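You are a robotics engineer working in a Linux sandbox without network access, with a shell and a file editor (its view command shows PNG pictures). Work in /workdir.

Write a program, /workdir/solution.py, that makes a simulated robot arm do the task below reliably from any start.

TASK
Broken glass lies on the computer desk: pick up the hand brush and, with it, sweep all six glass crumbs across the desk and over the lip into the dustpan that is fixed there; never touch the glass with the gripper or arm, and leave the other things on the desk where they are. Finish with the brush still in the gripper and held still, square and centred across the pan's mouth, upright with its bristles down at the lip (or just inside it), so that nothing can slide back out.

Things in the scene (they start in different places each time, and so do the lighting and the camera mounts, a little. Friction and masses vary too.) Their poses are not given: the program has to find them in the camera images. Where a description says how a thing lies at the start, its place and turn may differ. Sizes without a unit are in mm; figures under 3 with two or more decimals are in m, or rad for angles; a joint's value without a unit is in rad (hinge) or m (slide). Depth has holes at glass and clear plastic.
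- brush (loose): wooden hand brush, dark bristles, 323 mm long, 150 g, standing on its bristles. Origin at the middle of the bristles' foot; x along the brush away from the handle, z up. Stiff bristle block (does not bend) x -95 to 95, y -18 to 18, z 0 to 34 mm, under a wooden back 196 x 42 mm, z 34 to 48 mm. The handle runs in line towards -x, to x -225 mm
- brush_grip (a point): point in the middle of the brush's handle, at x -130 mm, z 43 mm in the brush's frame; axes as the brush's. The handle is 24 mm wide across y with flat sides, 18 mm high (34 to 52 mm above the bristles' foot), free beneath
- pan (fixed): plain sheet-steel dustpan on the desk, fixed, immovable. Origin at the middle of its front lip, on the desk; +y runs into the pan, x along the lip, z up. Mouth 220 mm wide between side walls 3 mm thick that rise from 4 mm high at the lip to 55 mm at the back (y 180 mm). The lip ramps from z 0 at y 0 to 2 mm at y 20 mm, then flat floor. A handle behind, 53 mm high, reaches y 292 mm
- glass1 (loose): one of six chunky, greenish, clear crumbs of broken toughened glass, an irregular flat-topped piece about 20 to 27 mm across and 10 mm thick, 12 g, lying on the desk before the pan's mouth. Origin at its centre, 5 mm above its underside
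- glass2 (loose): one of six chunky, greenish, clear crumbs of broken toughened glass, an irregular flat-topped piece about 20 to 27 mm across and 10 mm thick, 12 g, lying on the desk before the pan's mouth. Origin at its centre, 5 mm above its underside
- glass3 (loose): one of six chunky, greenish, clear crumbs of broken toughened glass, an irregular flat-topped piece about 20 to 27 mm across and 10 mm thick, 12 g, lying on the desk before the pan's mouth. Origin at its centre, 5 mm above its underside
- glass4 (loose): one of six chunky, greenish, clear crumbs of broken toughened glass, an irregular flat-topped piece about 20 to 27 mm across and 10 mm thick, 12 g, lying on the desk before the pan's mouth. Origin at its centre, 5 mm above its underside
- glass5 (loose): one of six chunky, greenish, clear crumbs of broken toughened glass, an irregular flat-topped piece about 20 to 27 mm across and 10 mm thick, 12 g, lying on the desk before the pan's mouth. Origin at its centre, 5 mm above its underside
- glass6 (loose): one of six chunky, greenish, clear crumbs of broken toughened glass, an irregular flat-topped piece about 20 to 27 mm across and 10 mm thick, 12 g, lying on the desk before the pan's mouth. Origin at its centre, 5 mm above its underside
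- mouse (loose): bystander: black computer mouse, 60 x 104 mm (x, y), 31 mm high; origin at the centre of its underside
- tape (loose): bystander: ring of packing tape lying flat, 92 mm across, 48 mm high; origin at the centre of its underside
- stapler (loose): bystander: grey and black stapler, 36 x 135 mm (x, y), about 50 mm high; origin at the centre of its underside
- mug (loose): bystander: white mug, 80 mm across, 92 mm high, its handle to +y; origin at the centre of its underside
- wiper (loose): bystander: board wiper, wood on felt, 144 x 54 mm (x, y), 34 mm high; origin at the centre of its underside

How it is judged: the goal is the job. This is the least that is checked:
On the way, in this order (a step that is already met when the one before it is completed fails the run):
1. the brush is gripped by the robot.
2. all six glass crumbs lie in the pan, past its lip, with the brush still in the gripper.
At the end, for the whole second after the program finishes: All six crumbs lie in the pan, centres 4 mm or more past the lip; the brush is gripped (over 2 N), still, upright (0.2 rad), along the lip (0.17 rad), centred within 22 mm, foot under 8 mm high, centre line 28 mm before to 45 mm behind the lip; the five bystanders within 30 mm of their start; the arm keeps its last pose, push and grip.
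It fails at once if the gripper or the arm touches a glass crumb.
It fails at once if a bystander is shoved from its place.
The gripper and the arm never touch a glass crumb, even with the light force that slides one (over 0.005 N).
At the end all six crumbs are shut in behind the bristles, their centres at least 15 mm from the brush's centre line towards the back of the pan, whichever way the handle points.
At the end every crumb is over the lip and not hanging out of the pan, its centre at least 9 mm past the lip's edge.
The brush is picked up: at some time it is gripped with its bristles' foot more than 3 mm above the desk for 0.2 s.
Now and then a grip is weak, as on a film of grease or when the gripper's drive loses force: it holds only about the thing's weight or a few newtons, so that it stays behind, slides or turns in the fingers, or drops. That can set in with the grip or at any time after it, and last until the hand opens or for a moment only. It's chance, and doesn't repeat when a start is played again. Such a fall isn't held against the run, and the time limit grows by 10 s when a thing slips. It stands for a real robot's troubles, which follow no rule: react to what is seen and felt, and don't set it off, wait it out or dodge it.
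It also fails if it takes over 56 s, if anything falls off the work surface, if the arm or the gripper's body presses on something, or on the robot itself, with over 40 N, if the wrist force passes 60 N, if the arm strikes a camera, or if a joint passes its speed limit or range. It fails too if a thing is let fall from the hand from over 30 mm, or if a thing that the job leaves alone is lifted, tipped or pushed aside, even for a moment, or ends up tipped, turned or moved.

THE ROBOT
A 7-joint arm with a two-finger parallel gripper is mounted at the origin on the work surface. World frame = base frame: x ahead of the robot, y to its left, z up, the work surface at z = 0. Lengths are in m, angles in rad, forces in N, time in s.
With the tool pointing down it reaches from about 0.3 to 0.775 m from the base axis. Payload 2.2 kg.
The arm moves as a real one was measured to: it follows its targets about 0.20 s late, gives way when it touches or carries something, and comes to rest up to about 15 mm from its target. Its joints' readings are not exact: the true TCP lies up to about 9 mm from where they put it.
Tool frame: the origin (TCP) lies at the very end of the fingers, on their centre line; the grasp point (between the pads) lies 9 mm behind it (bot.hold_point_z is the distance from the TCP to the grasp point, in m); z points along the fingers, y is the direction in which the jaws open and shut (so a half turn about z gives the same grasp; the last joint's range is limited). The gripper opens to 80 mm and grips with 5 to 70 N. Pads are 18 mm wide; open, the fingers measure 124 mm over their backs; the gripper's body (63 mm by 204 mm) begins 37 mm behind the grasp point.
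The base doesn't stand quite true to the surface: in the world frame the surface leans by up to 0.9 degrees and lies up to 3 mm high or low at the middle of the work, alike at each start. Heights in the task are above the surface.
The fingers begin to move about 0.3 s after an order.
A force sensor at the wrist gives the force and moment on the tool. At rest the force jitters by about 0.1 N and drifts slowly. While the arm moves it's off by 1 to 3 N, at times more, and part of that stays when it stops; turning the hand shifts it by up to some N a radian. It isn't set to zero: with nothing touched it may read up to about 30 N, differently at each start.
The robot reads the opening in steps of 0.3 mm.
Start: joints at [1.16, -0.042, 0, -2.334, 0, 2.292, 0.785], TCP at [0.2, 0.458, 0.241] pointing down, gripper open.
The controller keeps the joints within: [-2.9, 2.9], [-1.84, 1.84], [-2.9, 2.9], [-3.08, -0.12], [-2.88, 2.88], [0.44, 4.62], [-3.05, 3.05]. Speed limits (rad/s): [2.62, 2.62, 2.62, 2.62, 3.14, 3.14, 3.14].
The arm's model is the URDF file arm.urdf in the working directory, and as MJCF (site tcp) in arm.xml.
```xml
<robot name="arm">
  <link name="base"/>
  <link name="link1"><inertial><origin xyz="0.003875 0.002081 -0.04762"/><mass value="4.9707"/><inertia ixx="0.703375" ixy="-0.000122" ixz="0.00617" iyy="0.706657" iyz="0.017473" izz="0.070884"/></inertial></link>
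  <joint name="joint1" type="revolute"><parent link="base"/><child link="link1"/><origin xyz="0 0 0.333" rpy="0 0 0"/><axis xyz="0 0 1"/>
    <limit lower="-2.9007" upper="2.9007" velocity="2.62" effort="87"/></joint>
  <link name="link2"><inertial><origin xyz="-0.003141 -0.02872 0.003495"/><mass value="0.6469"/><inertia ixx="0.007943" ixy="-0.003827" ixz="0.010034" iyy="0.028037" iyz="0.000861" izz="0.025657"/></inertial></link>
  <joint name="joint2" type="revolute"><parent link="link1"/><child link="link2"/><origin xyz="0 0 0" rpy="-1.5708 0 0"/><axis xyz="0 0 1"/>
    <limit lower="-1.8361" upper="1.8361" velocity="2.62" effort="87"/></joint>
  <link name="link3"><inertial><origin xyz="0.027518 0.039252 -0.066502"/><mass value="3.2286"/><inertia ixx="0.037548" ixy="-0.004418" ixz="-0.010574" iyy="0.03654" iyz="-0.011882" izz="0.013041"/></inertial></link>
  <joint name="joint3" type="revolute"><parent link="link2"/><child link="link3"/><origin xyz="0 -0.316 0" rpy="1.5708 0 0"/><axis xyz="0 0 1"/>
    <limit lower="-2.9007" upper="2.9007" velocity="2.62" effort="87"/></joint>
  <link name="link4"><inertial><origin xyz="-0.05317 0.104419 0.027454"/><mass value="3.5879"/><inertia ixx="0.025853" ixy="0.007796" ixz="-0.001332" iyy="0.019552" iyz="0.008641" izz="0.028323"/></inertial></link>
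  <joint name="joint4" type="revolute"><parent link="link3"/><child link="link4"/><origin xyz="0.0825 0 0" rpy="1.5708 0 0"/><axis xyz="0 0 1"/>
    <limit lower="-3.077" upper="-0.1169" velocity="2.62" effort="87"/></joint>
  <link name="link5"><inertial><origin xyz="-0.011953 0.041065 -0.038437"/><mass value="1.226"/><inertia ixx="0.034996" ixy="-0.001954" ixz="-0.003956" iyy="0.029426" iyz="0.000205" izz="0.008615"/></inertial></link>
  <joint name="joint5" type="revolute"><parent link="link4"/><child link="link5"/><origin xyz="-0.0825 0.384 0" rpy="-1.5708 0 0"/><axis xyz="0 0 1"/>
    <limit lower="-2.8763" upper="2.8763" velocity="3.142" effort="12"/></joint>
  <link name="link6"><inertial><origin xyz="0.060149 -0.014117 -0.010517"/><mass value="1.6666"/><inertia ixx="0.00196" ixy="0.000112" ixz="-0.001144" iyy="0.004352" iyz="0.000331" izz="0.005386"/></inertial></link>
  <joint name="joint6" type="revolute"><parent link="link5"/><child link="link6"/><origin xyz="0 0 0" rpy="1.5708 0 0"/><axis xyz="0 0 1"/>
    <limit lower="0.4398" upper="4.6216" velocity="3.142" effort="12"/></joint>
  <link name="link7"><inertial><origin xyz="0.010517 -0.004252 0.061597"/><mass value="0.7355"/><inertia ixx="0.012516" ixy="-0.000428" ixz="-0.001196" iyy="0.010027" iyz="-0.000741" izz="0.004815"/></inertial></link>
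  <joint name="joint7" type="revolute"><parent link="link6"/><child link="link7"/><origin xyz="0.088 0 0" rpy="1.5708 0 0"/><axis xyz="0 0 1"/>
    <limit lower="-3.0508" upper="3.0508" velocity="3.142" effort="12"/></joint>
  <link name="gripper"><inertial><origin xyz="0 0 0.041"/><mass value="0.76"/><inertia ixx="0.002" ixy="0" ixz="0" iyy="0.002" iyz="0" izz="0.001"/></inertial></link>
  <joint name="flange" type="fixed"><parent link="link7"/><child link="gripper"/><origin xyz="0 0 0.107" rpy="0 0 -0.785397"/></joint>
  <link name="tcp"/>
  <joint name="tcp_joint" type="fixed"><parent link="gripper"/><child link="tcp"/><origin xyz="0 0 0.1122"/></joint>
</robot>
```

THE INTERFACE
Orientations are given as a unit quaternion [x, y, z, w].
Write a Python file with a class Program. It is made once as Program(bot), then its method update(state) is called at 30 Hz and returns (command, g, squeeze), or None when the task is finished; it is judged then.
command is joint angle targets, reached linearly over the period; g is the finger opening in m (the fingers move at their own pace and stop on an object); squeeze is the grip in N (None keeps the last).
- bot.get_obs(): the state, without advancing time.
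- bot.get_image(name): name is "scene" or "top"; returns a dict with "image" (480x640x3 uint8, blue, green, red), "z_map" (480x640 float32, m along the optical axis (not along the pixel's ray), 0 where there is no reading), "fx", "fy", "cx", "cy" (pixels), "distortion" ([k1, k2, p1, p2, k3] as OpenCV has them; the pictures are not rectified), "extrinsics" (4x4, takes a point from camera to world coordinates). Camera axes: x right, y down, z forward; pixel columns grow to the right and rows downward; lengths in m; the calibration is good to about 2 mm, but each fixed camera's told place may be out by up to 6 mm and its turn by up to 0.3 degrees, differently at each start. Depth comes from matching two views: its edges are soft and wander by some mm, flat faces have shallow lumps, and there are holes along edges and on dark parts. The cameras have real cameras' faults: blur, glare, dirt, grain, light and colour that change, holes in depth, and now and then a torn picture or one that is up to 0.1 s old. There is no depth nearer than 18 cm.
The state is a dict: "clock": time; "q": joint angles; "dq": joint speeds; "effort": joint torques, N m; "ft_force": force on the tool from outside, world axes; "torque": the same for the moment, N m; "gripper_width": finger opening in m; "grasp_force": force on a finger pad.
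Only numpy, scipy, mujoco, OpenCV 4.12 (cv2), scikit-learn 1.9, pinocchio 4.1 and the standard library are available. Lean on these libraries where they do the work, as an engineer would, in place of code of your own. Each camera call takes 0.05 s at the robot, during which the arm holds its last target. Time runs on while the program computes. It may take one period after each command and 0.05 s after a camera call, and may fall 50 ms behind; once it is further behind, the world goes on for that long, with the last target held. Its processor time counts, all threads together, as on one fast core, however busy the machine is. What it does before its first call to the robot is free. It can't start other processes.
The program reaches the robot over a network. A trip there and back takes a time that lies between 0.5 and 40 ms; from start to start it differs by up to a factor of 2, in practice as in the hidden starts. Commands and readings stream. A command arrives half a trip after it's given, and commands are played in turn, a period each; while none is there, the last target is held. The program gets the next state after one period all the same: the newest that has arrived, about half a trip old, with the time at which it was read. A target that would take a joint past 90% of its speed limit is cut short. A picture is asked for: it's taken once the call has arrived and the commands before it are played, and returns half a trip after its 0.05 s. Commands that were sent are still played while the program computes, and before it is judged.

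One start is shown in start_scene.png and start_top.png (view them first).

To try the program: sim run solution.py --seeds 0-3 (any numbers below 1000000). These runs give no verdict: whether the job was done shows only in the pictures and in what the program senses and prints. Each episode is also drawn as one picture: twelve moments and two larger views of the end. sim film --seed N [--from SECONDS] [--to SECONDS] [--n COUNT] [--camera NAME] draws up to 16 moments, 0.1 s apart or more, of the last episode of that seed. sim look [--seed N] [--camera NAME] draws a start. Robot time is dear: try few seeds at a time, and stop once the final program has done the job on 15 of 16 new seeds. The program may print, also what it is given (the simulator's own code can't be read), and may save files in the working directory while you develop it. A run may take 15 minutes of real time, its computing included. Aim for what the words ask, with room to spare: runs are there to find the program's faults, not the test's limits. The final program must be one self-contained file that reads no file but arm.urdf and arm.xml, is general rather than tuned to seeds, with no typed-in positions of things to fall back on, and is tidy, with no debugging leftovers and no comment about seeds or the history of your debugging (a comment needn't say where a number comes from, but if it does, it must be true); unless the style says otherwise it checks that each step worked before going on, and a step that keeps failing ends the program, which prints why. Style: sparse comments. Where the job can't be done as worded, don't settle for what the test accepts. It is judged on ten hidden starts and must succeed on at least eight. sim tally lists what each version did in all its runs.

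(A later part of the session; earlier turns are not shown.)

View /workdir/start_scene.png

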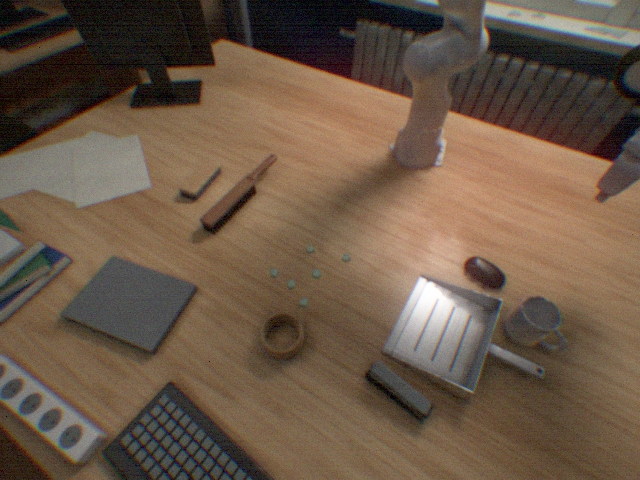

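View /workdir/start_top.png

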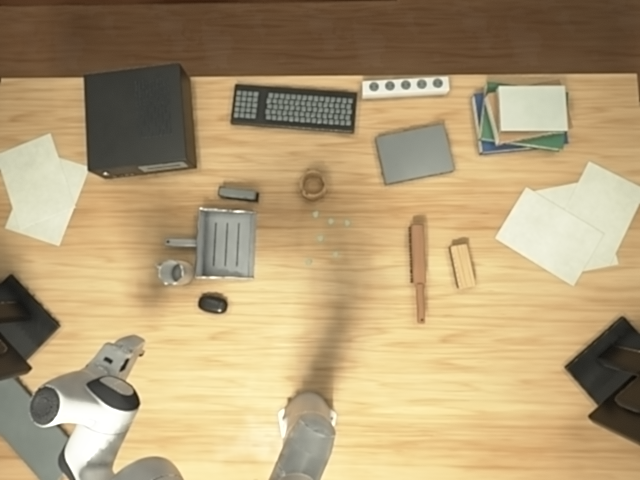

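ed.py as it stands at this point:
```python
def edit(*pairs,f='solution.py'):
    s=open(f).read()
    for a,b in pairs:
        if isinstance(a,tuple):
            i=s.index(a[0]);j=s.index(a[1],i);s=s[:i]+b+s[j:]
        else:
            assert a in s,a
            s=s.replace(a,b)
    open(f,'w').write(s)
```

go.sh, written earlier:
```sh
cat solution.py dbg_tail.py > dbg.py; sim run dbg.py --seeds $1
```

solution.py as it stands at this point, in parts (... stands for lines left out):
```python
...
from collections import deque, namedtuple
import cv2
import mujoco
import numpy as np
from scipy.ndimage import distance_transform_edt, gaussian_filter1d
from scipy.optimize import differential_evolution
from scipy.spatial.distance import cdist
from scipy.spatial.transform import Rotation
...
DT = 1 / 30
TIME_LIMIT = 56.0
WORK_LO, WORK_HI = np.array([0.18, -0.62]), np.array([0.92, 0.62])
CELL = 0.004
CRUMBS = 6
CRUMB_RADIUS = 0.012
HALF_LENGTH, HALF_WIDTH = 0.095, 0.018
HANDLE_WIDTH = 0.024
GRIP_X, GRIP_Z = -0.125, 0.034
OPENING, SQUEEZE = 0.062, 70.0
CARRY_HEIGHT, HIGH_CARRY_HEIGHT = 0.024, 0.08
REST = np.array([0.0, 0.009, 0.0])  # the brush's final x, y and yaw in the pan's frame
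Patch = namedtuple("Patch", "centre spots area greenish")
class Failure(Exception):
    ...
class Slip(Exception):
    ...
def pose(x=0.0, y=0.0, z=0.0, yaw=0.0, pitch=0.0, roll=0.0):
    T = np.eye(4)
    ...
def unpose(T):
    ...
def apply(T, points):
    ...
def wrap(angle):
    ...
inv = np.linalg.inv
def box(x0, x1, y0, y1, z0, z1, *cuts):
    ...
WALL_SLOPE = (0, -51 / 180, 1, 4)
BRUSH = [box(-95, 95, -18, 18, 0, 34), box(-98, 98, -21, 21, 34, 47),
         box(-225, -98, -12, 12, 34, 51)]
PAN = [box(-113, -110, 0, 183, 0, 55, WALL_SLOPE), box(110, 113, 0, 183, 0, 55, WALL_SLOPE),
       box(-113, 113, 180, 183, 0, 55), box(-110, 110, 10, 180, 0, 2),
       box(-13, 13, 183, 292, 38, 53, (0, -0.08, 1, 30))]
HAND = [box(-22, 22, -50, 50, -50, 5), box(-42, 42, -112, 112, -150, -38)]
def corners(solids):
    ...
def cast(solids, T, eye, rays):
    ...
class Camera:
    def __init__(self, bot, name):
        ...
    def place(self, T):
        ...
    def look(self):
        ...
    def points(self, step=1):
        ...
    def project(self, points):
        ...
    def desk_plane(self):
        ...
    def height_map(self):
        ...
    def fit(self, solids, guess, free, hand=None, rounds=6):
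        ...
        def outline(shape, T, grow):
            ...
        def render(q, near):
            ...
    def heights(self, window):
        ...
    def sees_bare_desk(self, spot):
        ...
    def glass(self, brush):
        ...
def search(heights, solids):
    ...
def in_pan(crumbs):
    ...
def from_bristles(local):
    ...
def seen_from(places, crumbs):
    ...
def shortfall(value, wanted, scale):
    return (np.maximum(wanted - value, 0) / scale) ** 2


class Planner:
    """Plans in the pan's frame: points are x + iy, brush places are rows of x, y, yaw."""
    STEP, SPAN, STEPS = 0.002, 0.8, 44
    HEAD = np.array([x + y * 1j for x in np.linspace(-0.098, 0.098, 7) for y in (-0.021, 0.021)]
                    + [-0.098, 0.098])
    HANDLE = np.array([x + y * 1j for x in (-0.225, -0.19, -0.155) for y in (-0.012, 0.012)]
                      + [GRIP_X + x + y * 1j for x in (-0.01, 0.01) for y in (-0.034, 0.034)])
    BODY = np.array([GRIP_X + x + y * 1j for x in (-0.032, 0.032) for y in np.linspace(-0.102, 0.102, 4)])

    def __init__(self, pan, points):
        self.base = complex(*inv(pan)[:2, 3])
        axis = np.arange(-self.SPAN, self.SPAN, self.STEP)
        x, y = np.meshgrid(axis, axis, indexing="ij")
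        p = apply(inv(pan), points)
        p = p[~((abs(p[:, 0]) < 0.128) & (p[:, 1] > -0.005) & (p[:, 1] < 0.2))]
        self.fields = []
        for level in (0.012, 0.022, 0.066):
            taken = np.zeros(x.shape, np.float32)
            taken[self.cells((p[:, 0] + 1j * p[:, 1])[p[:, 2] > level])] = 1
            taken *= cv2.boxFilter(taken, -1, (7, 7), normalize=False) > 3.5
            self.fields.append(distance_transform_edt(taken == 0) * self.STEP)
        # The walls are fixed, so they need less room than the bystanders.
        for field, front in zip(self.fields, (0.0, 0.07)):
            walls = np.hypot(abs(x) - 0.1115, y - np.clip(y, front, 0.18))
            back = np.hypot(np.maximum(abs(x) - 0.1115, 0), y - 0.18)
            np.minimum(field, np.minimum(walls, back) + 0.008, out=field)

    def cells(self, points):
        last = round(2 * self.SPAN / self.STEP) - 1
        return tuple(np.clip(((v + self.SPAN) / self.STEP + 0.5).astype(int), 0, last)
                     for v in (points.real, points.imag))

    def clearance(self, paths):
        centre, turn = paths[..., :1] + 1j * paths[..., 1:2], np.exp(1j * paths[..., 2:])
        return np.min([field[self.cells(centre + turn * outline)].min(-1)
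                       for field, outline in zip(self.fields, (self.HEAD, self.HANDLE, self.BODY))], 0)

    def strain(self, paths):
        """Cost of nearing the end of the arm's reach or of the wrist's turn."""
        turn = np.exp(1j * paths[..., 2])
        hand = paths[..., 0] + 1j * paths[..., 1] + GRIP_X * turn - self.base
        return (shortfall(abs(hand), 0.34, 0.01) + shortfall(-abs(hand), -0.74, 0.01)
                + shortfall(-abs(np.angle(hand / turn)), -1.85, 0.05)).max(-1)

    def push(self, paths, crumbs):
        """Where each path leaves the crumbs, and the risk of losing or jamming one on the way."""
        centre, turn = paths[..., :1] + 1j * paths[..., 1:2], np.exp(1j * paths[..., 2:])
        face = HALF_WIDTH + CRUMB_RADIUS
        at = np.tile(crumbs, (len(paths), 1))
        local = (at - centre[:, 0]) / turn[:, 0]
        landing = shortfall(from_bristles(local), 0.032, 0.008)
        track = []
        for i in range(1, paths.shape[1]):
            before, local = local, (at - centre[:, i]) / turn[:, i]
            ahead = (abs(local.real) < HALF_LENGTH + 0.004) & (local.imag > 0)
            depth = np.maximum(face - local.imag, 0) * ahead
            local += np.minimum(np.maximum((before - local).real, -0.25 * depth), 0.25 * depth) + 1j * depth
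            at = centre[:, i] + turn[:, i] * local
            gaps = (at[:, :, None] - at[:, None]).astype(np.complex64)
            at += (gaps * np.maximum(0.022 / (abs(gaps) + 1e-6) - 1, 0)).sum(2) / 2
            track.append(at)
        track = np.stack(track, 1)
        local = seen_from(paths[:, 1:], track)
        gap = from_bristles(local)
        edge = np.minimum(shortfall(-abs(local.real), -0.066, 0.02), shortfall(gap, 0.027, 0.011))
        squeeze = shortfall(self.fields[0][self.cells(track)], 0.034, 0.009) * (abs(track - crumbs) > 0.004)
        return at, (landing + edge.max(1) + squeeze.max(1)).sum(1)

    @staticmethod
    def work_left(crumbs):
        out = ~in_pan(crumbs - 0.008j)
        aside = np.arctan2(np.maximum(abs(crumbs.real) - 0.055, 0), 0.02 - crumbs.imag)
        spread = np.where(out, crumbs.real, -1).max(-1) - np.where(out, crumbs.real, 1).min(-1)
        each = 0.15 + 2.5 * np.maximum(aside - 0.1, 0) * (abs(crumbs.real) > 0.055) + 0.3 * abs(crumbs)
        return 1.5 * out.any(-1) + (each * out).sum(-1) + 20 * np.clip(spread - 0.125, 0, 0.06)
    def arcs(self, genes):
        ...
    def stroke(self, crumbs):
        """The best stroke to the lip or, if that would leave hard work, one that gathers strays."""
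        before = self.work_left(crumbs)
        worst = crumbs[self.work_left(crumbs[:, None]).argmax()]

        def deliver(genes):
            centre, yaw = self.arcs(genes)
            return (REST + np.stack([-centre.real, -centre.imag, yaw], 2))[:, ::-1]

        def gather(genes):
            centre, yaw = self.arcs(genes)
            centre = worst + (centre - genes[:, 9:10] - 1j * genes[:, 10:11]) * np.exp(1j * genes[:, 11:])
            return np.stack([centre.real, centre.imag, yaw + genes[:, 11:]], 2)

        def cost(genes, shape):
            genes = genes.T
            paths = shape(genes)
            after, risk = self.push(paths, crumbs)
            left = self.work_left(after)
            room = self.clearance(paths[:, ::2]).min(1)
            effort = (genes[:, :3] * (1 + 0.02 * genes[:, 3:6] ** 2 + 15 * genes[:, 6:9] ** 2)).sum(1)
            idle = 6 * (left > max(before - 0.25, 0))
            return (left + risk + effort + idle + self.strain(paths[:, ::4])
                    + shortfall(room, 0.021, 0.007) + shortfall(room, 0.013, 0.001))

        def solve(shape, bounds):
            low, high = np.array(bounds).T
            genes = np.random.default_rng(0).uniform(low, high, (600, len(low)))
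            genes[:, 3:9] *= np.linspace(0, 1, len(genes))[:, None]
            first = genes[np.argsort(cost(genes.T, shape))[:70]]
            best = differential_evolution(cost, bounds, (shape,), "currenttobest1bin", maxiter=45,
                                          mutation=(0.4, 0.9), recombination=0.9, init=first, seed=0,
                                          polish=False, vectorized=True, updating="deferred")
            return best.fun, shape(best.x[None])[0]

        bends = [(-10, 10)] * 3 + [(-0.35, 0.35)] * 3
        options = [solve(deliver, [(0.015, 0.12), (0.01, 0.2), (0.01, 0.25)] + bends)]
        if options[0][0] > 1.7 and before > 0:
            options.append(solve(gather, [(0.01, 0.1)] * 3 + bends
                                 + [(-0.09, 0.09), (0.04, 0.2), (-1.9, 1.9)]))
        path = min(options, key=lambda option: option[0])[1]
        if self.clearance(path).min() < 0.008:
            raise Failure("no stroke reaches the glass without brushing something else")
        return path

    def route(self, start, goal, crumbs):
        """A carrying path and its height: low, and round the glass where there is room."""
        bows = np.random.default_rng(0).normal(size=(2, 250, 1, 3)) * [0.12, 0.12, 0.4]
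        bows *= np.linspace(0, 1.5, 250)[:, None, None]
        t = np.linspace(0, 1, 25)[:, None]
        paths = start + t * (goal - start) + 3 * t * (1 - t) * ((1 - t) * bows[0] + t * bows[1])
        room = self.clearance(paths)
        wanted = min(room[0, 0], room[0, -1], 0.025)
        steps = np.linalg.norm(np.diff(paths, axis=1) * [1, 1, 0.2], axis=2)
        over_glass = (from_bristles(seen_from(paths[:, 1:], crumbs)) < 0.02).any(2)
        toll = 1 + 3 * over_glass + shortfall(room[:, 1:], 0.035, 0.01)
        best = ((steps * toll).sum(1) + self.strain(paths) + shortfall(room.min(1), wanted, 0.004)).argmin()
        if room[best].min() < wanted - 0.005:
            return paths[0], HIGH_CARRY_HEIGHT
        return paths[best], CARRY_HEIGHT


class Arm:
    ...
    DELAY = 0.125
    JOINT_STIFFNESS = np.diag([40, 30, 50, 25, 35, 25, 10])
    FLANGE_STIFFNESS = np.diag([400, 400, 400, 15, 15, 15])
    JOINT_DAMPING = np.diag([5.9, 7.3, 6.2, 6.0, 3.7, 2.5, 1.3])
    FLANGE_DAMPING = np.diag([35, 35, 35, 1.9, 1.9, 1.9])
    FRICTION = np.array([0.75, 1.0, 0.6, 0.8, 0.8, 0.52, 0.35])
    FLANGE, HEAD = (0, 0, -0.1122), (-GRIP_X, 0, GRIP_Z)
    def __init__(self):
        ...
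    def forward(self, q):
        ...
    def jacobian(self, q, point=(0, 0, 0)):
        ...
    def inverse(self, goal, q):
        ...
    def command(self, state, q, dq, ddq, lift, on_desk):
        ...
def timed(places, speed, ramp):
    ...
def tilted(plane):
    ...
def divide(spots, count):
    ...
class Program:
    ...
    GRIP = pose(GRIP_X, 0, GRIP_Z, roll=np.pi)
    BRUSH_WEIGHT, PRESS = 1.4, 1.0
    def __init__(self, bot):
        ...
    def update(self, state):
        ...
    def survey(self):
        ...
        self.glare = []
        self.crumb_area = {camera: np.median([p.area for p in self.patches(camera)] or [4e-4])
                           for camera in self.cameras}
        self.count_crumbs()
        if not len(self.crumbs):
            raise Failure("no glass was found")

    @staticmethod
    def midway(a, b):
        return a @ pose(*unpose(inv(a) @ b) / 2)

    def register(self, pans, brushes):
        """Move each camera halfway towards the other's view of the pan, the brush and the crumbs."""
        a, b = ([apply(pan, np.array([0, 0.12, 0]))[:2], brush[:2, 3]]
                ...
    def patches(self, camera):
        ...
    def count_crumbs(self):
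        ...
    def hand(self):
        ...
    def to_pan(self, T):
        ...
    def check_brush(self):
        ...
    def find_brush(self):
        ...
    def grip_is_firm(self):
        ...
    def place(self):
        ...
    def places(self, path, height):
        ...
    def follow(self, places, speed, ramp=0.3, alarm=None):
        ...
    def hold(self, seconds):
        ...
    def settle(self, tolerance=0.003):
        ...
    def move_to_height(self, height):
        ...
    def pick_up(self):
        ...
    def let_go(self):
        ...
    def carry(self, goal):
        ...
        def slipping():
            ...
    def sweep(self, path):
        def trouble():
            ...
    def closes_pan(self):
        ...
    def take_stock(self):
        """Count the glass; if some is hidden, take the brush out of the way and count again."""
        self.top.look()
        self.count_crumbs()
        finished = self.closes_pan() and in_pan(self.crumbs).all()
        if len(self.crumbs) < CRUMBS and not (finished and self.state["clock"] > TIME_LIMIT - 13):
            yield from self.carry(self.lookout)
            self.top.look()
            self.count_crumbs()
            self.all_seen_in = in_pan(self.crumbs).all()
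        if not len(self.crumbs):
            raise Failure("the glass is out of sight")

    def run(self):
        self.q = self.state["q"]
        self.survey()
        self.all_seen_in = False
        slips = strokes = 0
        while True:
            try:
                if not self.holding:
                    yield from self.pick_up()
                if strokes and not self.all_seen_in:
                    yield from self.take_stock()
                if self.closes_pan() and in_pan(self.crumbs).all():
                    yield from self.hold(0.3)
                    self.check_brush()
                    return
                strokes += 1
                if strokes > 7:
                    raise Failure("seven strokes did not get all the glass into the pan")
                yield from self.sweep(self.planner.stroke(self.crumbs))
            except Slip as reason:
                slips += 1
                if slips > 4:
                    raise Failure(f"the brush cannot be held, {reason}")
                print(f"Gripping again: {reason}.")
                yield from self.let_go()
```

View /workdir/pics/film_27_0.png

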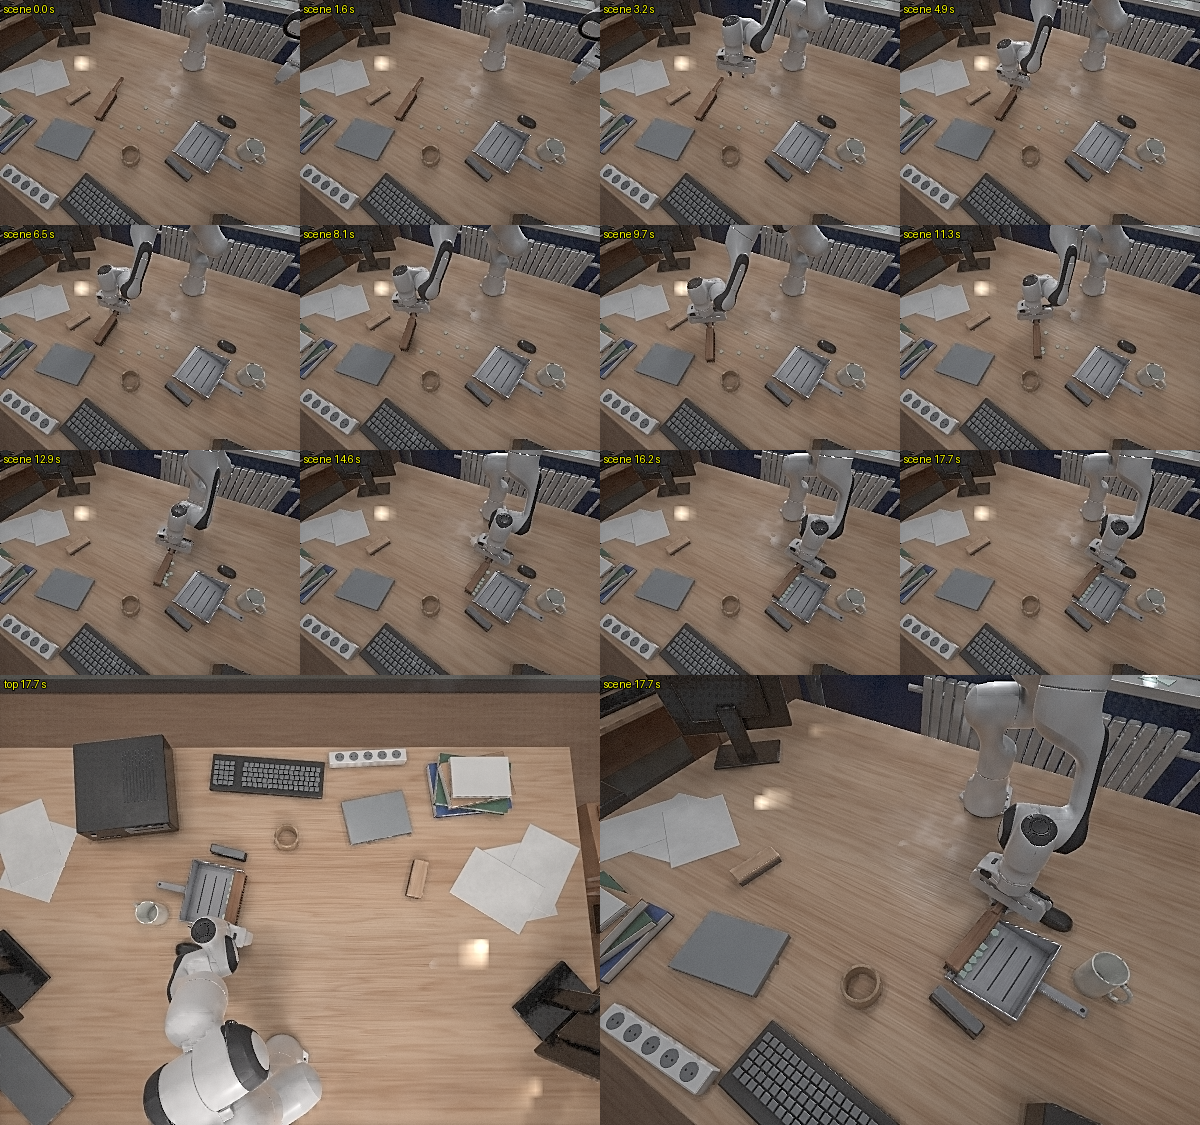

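```bash
cd /workdir; python - <<'E'
from ed import edit
edit(("0.022 / (abs(gaps)","0.024 / (abs(gaps)"),
("-0.066, 0.02), shortfall(gap","-0.068, 0.018), shortfall(gap"),
(("    @staticmethod\n    def work_left","    def arcs"),'''    def work_left(self, crumbs):
        """Grows with the crumbs outside the pan, most for those beside the mouth or hemmed in."""
        out = ~in_pan(crumbs - 0.008j)
        aside = np.arctan2(np.maximum(abs(crumbs.real) - 0.055, 0), np.maximum(-crumbs.imag, 0) + 0.02)
        hemmed = shortfall(self.fields[0][self.cells(crumbs)], 0.055, 0.02)
        spread = np.where(out, crumbs.real, -1).max(-1) - np.where(out, crumbs.real, 1).min(-1)
        each = 0.15 + 3 * np.maximum(aside - 0.1, 0) + hemmed + 0.3 * abs(crumbs)
        return 1.5 * out.any(-1) + (each * out).sum(-1) + 20 * np.clip(spread - 0.125, 0, 0.06)

'''),
("idle = 6 * (left > max(before - 0.25, 0))","idle = 50 * np.clip(left - max(before - 0.3, 0), 0, 0.3)"),
("        worst = crumbs[self.work_left(crumbs[:, None]).argmax()]\n","        worst = crumbs[self.work_left(crumbs[:, None]).argmax()]\n        inward = np.arctan2(worst.real, 0.03 - worst.imag)\n"),
("(0.04, 0.2), (-1.9, 1.9)]","(0.04, 0.14), (inward - 0.8, inward + 0.8)]"),
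("[(0.01, 0.1)] * 3 + bends","[(0.02, 0.09)] * 3 + bends"),
("np.random.default_rng(0).uniform","self.random.uniform"),("np.random.default_rng(0).normal","self.random.normal"),
("init=first, seed=0,\n                                          polish","init=first,\n                                          seed=self.random, polish"),
("        self.base = complex","        self.random = np.random.default_rng(0)\n        self.base = complex"),
(("        options = [solve(deliver","        path = min(options"),'''        to_lip = [(0.015, 0.12), (0.01, 0.2), (0.01, 0.25)] + bends
        from_stray = [(0.02, 0.09)] * 3 + bends + [(-0.09, 0.09), (0.04, 0.14), (inward - 0.8, inward + 0.8)]
        options = [solve(deliver, to_lip)]
        for good, shape, bounds in ((0.9, deliver, to_lip), (1.7, gather, from_stray), (4.0, gather, from_stray)):
            if before > 0 and min(option[0] for option in options) > good:
                options.append(solve(shape, bounds))
'''),
(("        finished = self.closes_pan()","            yield from self.carry(self.lookout)"),'''        finished = self.closes_pan() and in_pan(self.crumbs).all()
        settled = self.desk_seen_clear or self.state["clock"] > TIME_LIMIT - 13
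        if len(self.crumbs) < CRUMBS and not (finished and settled):
'''),
("if strokes and not self.all_seen_in:","if strokes:"),("all_seen_in","desk_seen_clear"),
)
E
cat > t10.py <<'E'
exec(open('t8.py').read().split('def f(')[0])
def f(j):
    i=[14,11,9,10,2,20,6,5,3,22,18,8][j%12];rg=np.random.default_rng(j)
    P=Program(B(i));P.survey();c=P.crumbs;pl=P.planner
    if j>=12:
        c=[];m=P.crumbs.mean()+complex(*rg.uniform(-.03,.03,2));rot=np.exp(-1j*unpose(P.pan)[3])
        while len(c)<6:
            z=m+complex(*rg.uniform(-1,1,2)*[.095,.11])*rot
            if z.imag<-.02 and pl.fields[0][pl.cells(np.array(z))]>.038 and all(abs(z-a)>.045 for a in c): c.append(z)
        c=np.array(c)
    o=f'{j} map{i}';worst=0
    im=cv2.cvtColor(((pl.fields[0]>.0095)*100+(pl.fields[0]>.002)*155).astype('u1'),8);px=lambda z:(int(z.imag/.002+400),int(z.real/.002+400))
    for z in c: cv2.circle(im,px(z),6,(0,180,0),-1)
    for k in range(5):
        t=time.process_time()
        try:p=pl.stroke(c)
        except Failure as e: o+=str(e);break
        r=pl.push(p[None],c)[1];c=pl.push((p+rg.normal(size=3)*[.003,.002,.01])[None],c)[0][0];worst=max(worst,r[0])
        o+=f' | {time.process_time()-t:.1f}s in={in_pan(c).sum()} r={r[0]:.1f} room={pl.clearance(p).min()*1e3:.0f}'
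        col=[(0,0,255),(255,0,0),(200,0,200),(0,160,255),(0,0,0),(0,0,0)][k]
        for q in p[::4]: z=q[0]+1j*q[1];e=np.exp(1j*q[2])*.095;cv2.line(im,px(z-e),px(z+e),col)
        for z in c: cv2.circle(im,px(z),6,col)
        if in_pan(c).all():break
    return k+1+(not in_pan(c).all())*5,worst,o,im[250:530,200:500][::-1,::-1]
if __name__=='__main__':
    R=Pool(4).map(f,range(144));print(np.bincount([r[0] for r in R]));R.sort(key=lambda r:-r[0]-r[1]);print(*[r[2] for r in R[:18]],sep='\n')
    cv2.imwrite('a.png',np.vstack([np.hstack([r[3] for r in R[i:i+6]]) for i in range(0,18,6)]))
E
python t10.py
```

View /workdir/a.png

```text
[  0 116  21   4   2   0   0   0   0   0   1]
12 map14 | 1.4s in=0 r=0.0 room=23 | 1.4s in=0 r=0.1 room=52 | 1.4s in=5 r=0.2 room=19 | 1.4s in=5 r=1.9 room=18 | 1.1s in=5 r=0.0 room=30
1 map11 | 1.0s in=5 r=1.1 room=16 | 1.1s in=5 r=6.3 room=11 | 1.1s in=5 r=7.1 room=13 | 0.8s in=6 r=5.6 room=9
108 map14 | 1.6s in=0 r=0.0 room=28 | 1.5s in=1 r=1.1 room=14 | 1.1s in=6 r=1.8 room=18
122 map9 | 1.1s in=6 r=3.4 room=20
48 map14 | 1.1s in=0 r=0.0 room=22 | 1.1s in=1 r=0.2 room=18 | 1.4s in=1 r=0.0 room=30 | 1.0s in=6 r=0.0 room=22
96 map14 | 1.5s in=5 r=2.0 room=16 | 1.1s in=6 r=0.5 room=21
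72 map14 | 0.9s in=0 r=0.0 room=87 | 1.5s in=0 r=0.0 room=22 | 1.2s in=6 r=0.8 room=22
0 map14 | 1.4s in=0 r=0.0 room=20 | 1.0s in=5 r=0.6 room=14 | 1.1s in=6 r=0.3 room=22
74 map9 | 1.5s in=4 r=0.8 room=17 | 1.2s in=6 r=1.6 room=16
128 map3 | 0.9s in=3 r=0.0 room=21 | 1.6s in=3 r=0.1 room=18 | 0.7s in=6 r=0.3 room=18
112 map2 | 1.1s in=3 r=0.0 room=20 | 0.4s in=6 r=0.8 room=21
84 map14 | 1.1s in=0 r=0.1 room=21 | 1.2s in=6 r=0.6 room=20
86 map9 | 1.2s in=6 r=1.6 room=18
11 map8 | 1.0s in=5 r=0.5 room=21 | 0.4s in=6 r=0.2 room=21
15 map10 | 1.1s in=6 r=1.5 room=14
29 map20 | 1.1s in=6 r=1.5 room=17
24 map14 | 1.0s in=0 r=0.0 room=21 | 1.1s in=6 r=0.4 room=20
60 map14 | 0.9s in=0 r=0.0 room=24 | 1.1s in=6 r=0.4 room=19
```

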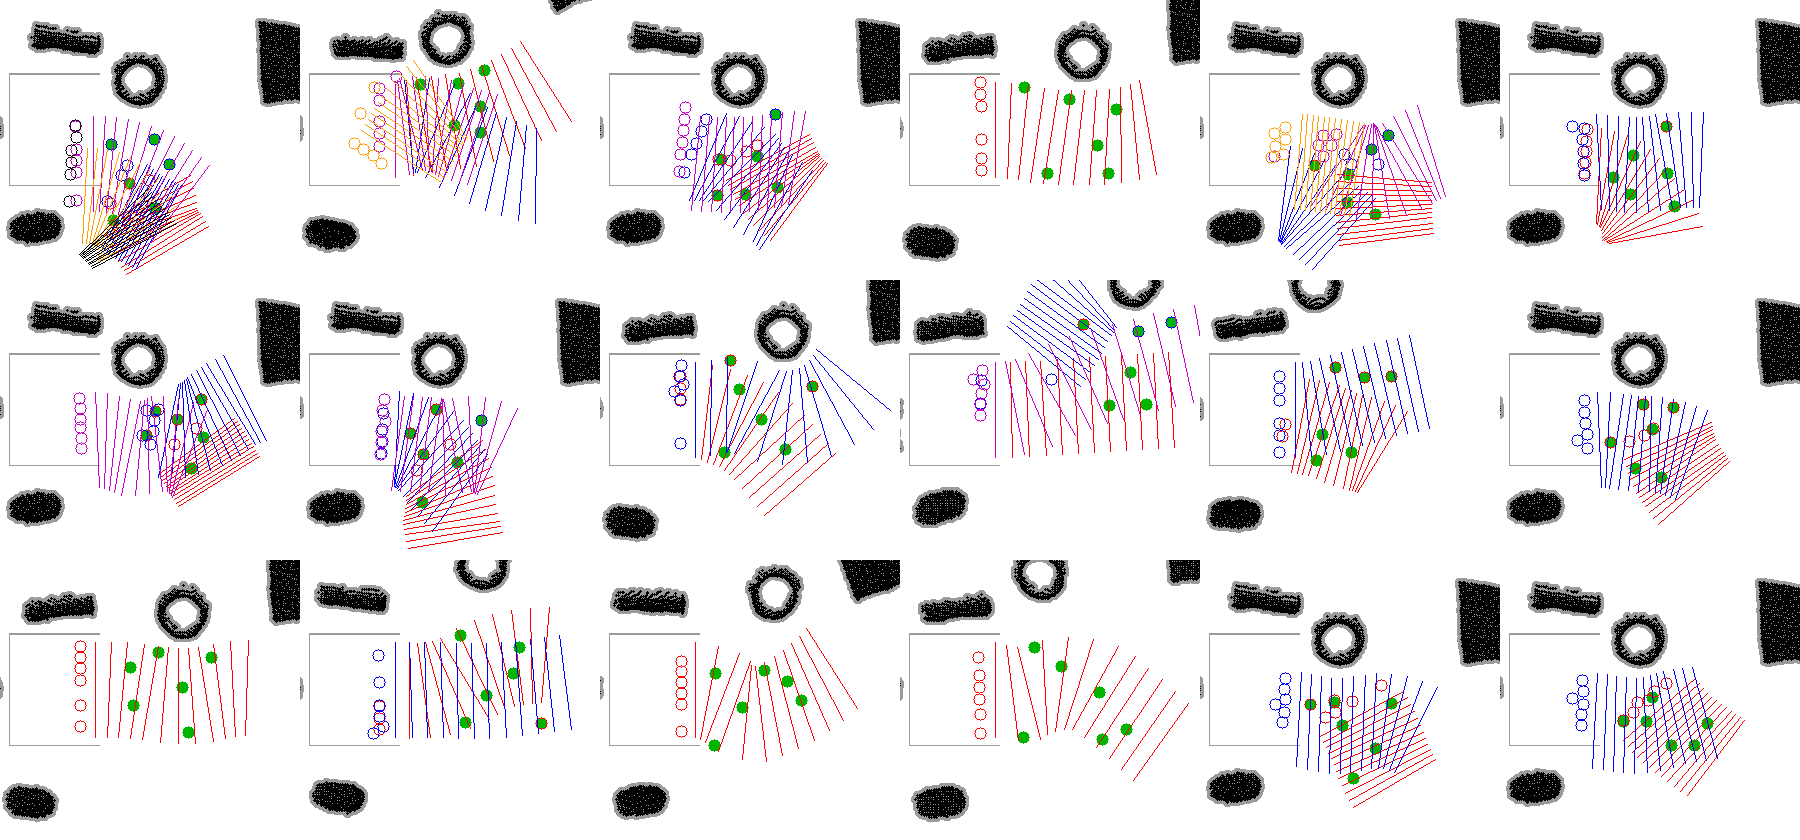

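```bash
cd /workdir; python - <<'E'
from ed import edit
edit(("        spread = np.where(out","        stranded = np.clip(abs(crumbs.real) / 0.02 - 4, 0, 1) * np.clip(crumbs.imag / 0.04 + 1, 0, 2)\n        spread = np.where(out"),
("+ hemmed +","+ hemmed + 8 * stranded +"))
E
python t10.py | head -8; sh go.sh 11; sh go.sh 14; sh go.sh 7
```

```text
[  0 117  22   3   1   0   0   0   0   0   1]
12 map14 | 1.4s in=0 r=0.3 room=18 | 1.1s in=0 r=0.0 room=12 | 1.0s in=0 r=0.0 room=49 | 0.9s in=0 r=0.0 room=70 | 1.0s in=0 r=0.0 room=30
0 map14 | 1.4s in=0 r=0.0 room=20 | 1.3s in=0 r=0.0 room=63 | 1.4s in=5 r=1.3 room=16 | 1.1s in=6 r=0.4 room=20
122 map9 | 1.1s in=6 r=3.2 room=18
72 map14 | 0.8s in=0 r=0.0 room=87 | 1.4s in=0 r=0.0 room=35 | 1.1s in=6 r=1.0 room=20
109 map11 | 1.2s in=6 r=2.6 room=18
128 map3 | 0.8s in=3 r=0.0 room=21 | 1.5s in=3 r=0.2 room=20 | 0.8s in=6 r=0.5 room=20
108 map14 | 1.4s in=0 r=0.0 room=48 | 1.6s in=5 r=0.5 room=17 | 1.1s in=6 r=0.0 room=20
seed 11: ran (17.45 s, 1.43 s of it while the program computed)
  peaks (forces smoothed over 0.04 s; joint_speed as a share of its limit): {'wrist_N': 4.55, 'joint_speed': 0.47}
  printed:
    0.0 crumbs 6 [(-6, -160), (8, -110), (47, -159), (91, -41), (91, -117), (117, -169)] [[1.1, 1.2, 1.0, 0.9, 1.0, 1.0], [1.2, 0.9, 1.0, 1.2, 0.9, 1.0]]
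    7.2 brush [  93.2 -375.2   21.  -119.8    7.8    1. ] inhand [ 1.2 -1.4 -1.7 -4.9 11. ]
    7.2 plan [  34.3 -287.8 -176.2] [0. 9. 0.] [(-32, 39), (-7, 39), (20, 39), (56, 36), (73, 51), (90, 37)] risk 2.60 room 16
    9.5 brush [  30.7 -288.2   25.1 -174.8   19.8    0.6] inhand [ 0.4 -3.6 -1.  -2.7 16.7]
    13.5 brush [  1.6 -56.9   0.3 140.3  -7.2   0.4] inhand [-0.6 -2.9  1.  -8.3 -9.9]
    15.0 brush [ 1.7  8.8  2.7  7.3 -9.2  3. ] inhand [ 0.5 -5.2  0.5  1.1 -6.1]
    15.0 crumbs 6 [(-33, 35), (-2, 35), (23, 37), (62, 35), (76, 52), (89, 36)] [[1.0, 1.9, 2.5], []]
    15.9 brush [  1.6   8.7   2.5   3.5 -10.7   3. ] inhand [ 0.4 -5.3  0.3 -2.6 -7.5]
    Done: the glass is in the pan and the brush closes its mouth.
    log 5828
seed 11 drawn, picture: /workdir/pics/film_28_11.png
1 run
seed 14: ran (54.67 s, 7.5 s of it while the program computed)
  peaks (forces smoothed over 0.04 s; joint_speed as a share of its limit): {'wrist_N': 17.71, 'joint_speed': 0.59}
  printed:
    0.0 crumbs 6 [(-185, -45), (-105, -116), (-89, -45), (-45, -20), (-21, -163), (0, -72)] [[1.1, 1.0, 1.1, 1.0, 1.0, 1.0], [1.1, 0.9, 1.0, 1.2, 0.9, 1.0]]
    7.0 brush [-108.6 -407.9   20.2 -291.7    7.4    1.3] inhand [  0.2   2.6  -2.2 -40.    9.9]
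    7.0 plan [ -300.8  -101.4 -1568.9] [ -139.7   -95.1 -1059.7] [(-136, -39), (-95, -112), (-89, -45), (-45, -20), (-21, -163), (0, -72)] risk 0.00 room 18
    11.2 brush [ -318.7  -105.     27.6 -1582.8     5.7     0.3] inhand [  3.6 -12.8   0.4 -44.3   5. ]
    14.7 brush [ -139.6   -89.6    -0.  -1064.8     1.7    -1.7] inhand [ -1.   -9.5   1.7 -51.1   0.4]
    14.7 crumbs 6 [(-136, -33), (-94, -108), (-89, -45), (-46, -20), (-21, -163), (0, -72)] [[0.8, 0.7, 1.1, 1.0, 1.0, 1.0], [1.1, 0.9, 1.0, 1.2, 0.5]]
    14.7 plan [-167.7 -143.8 -451.4] [-119.7  -78.  -491.3] [(-136, -33), (-89, -45), (-64, -73), (-46, -20), (-21, -163), (0, -72)] risk 0.00 room 59
    18.1 brush [-166.7 -137.    22.3 -440.1   11.2    0.3] inhand [ -2.   -2.3  -0.3 -45.5   9.6]
    20.5 brush [-122.5  -78.1    0.4 -493.7   10.6    0.2] inhand [ -3.2  -3.7   2.3 -44.3   7.2]
    20.5 crumbs 6 [(-138, -34), (-89, -46), (-75, -70), (-46, -21), (-21, -163), (0, -73)] [[1.1, 0.8, 1.1, 0.9, 1.0, 1.0], [1.1, 0.9, 1.0, 1.2, 0.9]]
    20.5 plan [ -179.9  -112.4 -1139. ] [ -62.6    5.7 -188.7] [(-87, 41), (-62, 36), (-39, 31), (-21, -163), (-16, 27), (20, 20)] risk 2.13 room 14
    24.0 brush [ -185.8  -115.6    21.8 -1135.1    -4.4    -0.3] inhand [ -2.7  -9.6  -0.1 -34.6  -3.1]
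    27.7 brush [ -67.3  -33.3    0.4 -370.6   -8.3  -11.2] inhand [ -1.4  -4.8   2.4 -54.1 -13.1]
    27.7 crumbs 6 [(-90, 6), (-61, -4), (-39, -1), (-25, -20), (-21, -164), (16, -35)] [[1.0, 1.0, 2.7, 0.8], [0.5, 0.9]]
    27.7 plan [-142.8  -89.6 -515.2] [ -95.1   20.1 -113. ] [(-85, 49), (-57, 46), (-34, 43), (-21, -164), (-11, 40), (16, -35)] risk 0.58 room 20
    30.7 brush [-144.9  -86.6   22.4 -504.9   17.6    2. ] inhand [ -3.5  -3.8   0.4 -48.4  15.7]
    33.8 brush [-103.2  -16.5    0.1 -217.    -6.7   -9. ] inhand [ -2.3  -4.7   3.2 -62.7 -16.6]
    33.8 crumbs 6 [(-88, 8), (-61, 3), (-36, 2), (-21, -163), (-19, -7), (16, -32)] [[0.9, 1.0, 2.7, 1.0], [1.0, 0.9]]
    33.8 plan [-127.6  -85.2 -785.3] [-65.1  10.  -86.8] [(-88, 42), (-63, 39), (-39, 37), (-21, -163), (-16, 35), (21, 32)] risk 0.89 room 20
    37.0 brush [-127.9  -86.1   20.7 -769.2   12.6    1.2] inhand [ -2.2  -6.6  -0.2 -47.5  12.9]
    40.2 brush [ -68.5  -23.6    0.5 -203.3    3.4   -9.5] inhand [ -1.3  -3.2   2.6 -56.6  -1.8]
    40.2 crumbs 6 [(-89, 9), (-60, 3), (-36, 2), (-21, -163), (-18, -6), (20, -13)] [[0.9, 0.9, 2.8, 0.9], [0.9]]
    40.2 plan [-139.3  -94.8 -626.2] [-95.4  19.5 -75.4] [(-90, 49), (-61, 47), (-37, 45), (-21, -163), (-14, 43), (20, -13)] risk 0.76 room 22
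    43.1 brush [-143.1  -94.7   21.6 -612.1   23.    -0.3] inhand [ -3.   -5.1  -0.1 -43.3  20.1]
    46.3 brush [ -99.3  -16.9    0.1 -183.6   -5.   -11. ] inhand [ -1.8  -4.7   2.2 -62.3  -9.2]
    46.3 crumbs 6 [(-89, 9), (-60, 4), (-36, 2), (-21, -163), (-17, -4), (20, -11)] [[3.6, 0.9, 1.0], [0.9]]
    46.3 plan [-142.5 -105.8 -717.4] [ -59.2    6.7 -111.8] [(-88, 40), (-59, 36), (-35, 34), (-21, -163), (-11, 31), (24, 27)] risk 0.56 room 18
    49.5 brush [-144.5 -105.9   21.9 -700.9   28.4   -0.2] inhand [ -2.4  -6.    0.1 -47.7  25.2]
    52.9 brush [ -63.9  -23.8    0.6 -189.6   -3.5  -12.5] inhand [ -0.4  -3.2   2.5 -57.5  -7.4]
    52.9 crumbs 6 [(-89, 9), (-60, 4), (-36, 2), (-21, -163), (-18, -4), (21, -10)] [[0.9, 0.9, 2.8, 0.9], [0.9]]
    Stopped: seven strokes did not get all the glass into the pan.
    log 6587
seed 14 drawn, picture: /workdir/pics/film_29_14.png
1 run
seed 7: stopped at 56.00 s: out of time (56.0 s, 2.6 s of it while the program computed)
  peaks (forces smoothed over 0.04 s; joint_speed as a share of its limit): {'wrist_N': 4.84, 'joint_speed': 0.59}
  printed:
    0.0 crumbs 6 [(-106, -318), (-105, -223), (-42, -240), (7, -278), (30, -214), (38, -375)] [[1.0, 1.0, 1.0, 1.0, 0.9, 0.7], [0.9, 1.1, 1.0, 1.3, 0.8, 1.0]]
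    7.0 brush [ -15.8 -545.5   22.   162.1   10.7   -0.6] inhand [  0.2   1.2  -1.3 -31.   13.7]
    7.0 plan [  19.  -450.5  526.1] [0. 9. 0.] [(-78, 39), (-54, 39), (0, 39), (32, 39), (54, 39), (76, 39)] risk 0.58 room 18
    8.9 brush [  17.4 -447.6   26.2  521.7   -1.5   -0. ] inhand [ -0.1   3.5  -0.1 -37.6  -1.4]
    14.4 brush [ -14.2  -64.8    0.9 -105.2    1.1   -1.8] inhand [ -2.9  -6.3   0.8 -31.5   0.6]
    15.9 brush [ 1.4 10.2  3.4  5.2  0.1  1.5] inhand [ -3.   -6.2   0.6 -28.3   3.8]
    15.9 crumbs 4 [(-63, 42), (11, 41), (48, 41), (77, 41)] [[1.2, 1.6, 0.4], []]
    19.9 brush [ -17.2 -541.    21.2  197.     7.4    2.3] inhand [  1.1   1.8  -1.3 -25.4   5.4]
    19.9 crumbs 6 [(-76, 37), (-52, 40), (4, 38), (29, 37), (54, 37), (77, 36)] [[1.8, 3.4], [2.4, 1.1, 1.3, 0.8, 1.2]]
    19.9 plan [ -0.8 -31.4  -4.1] [0. 9. 0.] [(-76, 39), (-52, 40), (4, 39), (29, 39), (53, 39), (77, 39)] risk 0.54 room 21
    23.0 brush [ -6.6 -37.   24.7  -8.7  20.4   0.7] inhand [ -3.1  -5.8  -0.7 -29.2  20.1]
    25.0 brush [ 0.7  9.   3.1  5.5  3.9 -0.4] inhand [ -3.3  -5.9   0.3 -26.7   7.3]
    25.0 crumbs 5 [(-357, -30), (-63, 41), (10, 41), (47, 40), (78, 41)] [[1.3, 1.8, 0.4], [0.4]]
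    28.9 brush [ -17.2 -541.9   22.6  192.     9.4   -1.4] inhand [  0.6   2.   -1.1 -25.4   8.7]
    28.9 crumbs 6 [(-77, 37), (-52, 40), (4, 38), (28, 37), (53, 37), (77, 37)] [[1.8, 3.4], [2.4, 1.1, 1.3, 0.8, 1.2]]
    28.9 plan [ -0.1 -31.4   5.5] [0. 9. 0.] [(-77, 39), (-52, 40), (4, 39), (28, 39), (53, 39), (77, 39)] risk 0.53 room 21
    31.9 brush [ -5.5 -37.1  24.5  -1.   20.2   1.2] inhand [ -3.4  -5.7  -0.5 -30.3  19.5]
    34.0 brush [1.1 8.9 3.4 3.4 3.2 0.1] inhand [ -3.2  -6.    0.5 -30.2   6.4]
    34.0 crumbs 5 [(-365, -31), (-63, 41), (10, 41), (47, 40), (77, 40)] [[1.3, 1.8, 0.4], [0.7]]
    37.6 brush [ -17.4 -542.6   21.9  191.7    6.5   -2.5] inhand [  0.1   1.5  -1.3 -29.4   4.7]
    37.6 crumbs 8 [(-336, -649), (-313, -641), (-76, 37), (-52, 41), (4, 38), (29, 37), (54, 37), (77, 37)] [[1.8, 3.4], [2.4, 1.1, 1.3, 0.8, 1.2, 1.7]]
    37.6 plan [-336.7 -725.  -853.7] [ -118.   -612.3 -1224.4] [(-111, -541), (-103, -564), (-76, 37), (-52, 41), (4, 38), (29, 37), (53, 37), (77, 37)] risk 0.00 room 51
    40.6 brush [-343.1 -728.    25.5 -852.     7.6    1.8] inhand [ -0.1  -4.5  -0.4 -20.7   7.8]
    44.6 brush [ -123.6  -615.6    -0.3 -1238.5    -1.5    -1.2] inhand [  2.2 -11.3   0.  -33.5  -3.9]
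    44.6 crumbs 8 [(-385, -556), (-358, -556), (-77, 37), (-52, 40), (4, 38), (29, 37), (53, 37), (77, 37)] [[1.8, 3.4], [2.4, 1.1, 1.3, 0.8, 1.2, 1.7]]
    44.6 plan [-315.1 -696.8  -87.6] [ -243.6  -592.7 -1066.3] [(-385, -556), (-264, -492), (-77, 37), (-52, 40), (4, 38), (29, 37), (53, 37), (77, 37)] risk 1.80 room 167
    48.2 brush [-317.5 -683.2   24.2  -74.2    6.2   -2.2] inhand [  0.5   0.6   0.1 -30.1   7.7]
    52.0 brush [ -254.2  -596.3    -0.5 -1069.5     1.5    -1.8] inhand [ -0.9 -10.    0.9 -28.4  -0.1]
    52.0 crumbs 6 [(-78, 36), (-53, 40), (4, 38), (28, 37), (53, 37), (77, 37)] [[1.8, 3.3], [2.4, 1.1, 1.3, 0.8, 1.2]]
    52.0 plan [ -1.5 -32.7 -56.2] [0. 9. 0.] [(-78, 39), (-53, 40), (4, 39), (29, 39), (53, 39), (77, 39)] risk 0.61 room 21
    log 6434
seed 7 drawn, picture: /workdir/pics/film_30_7.png
1 run
```

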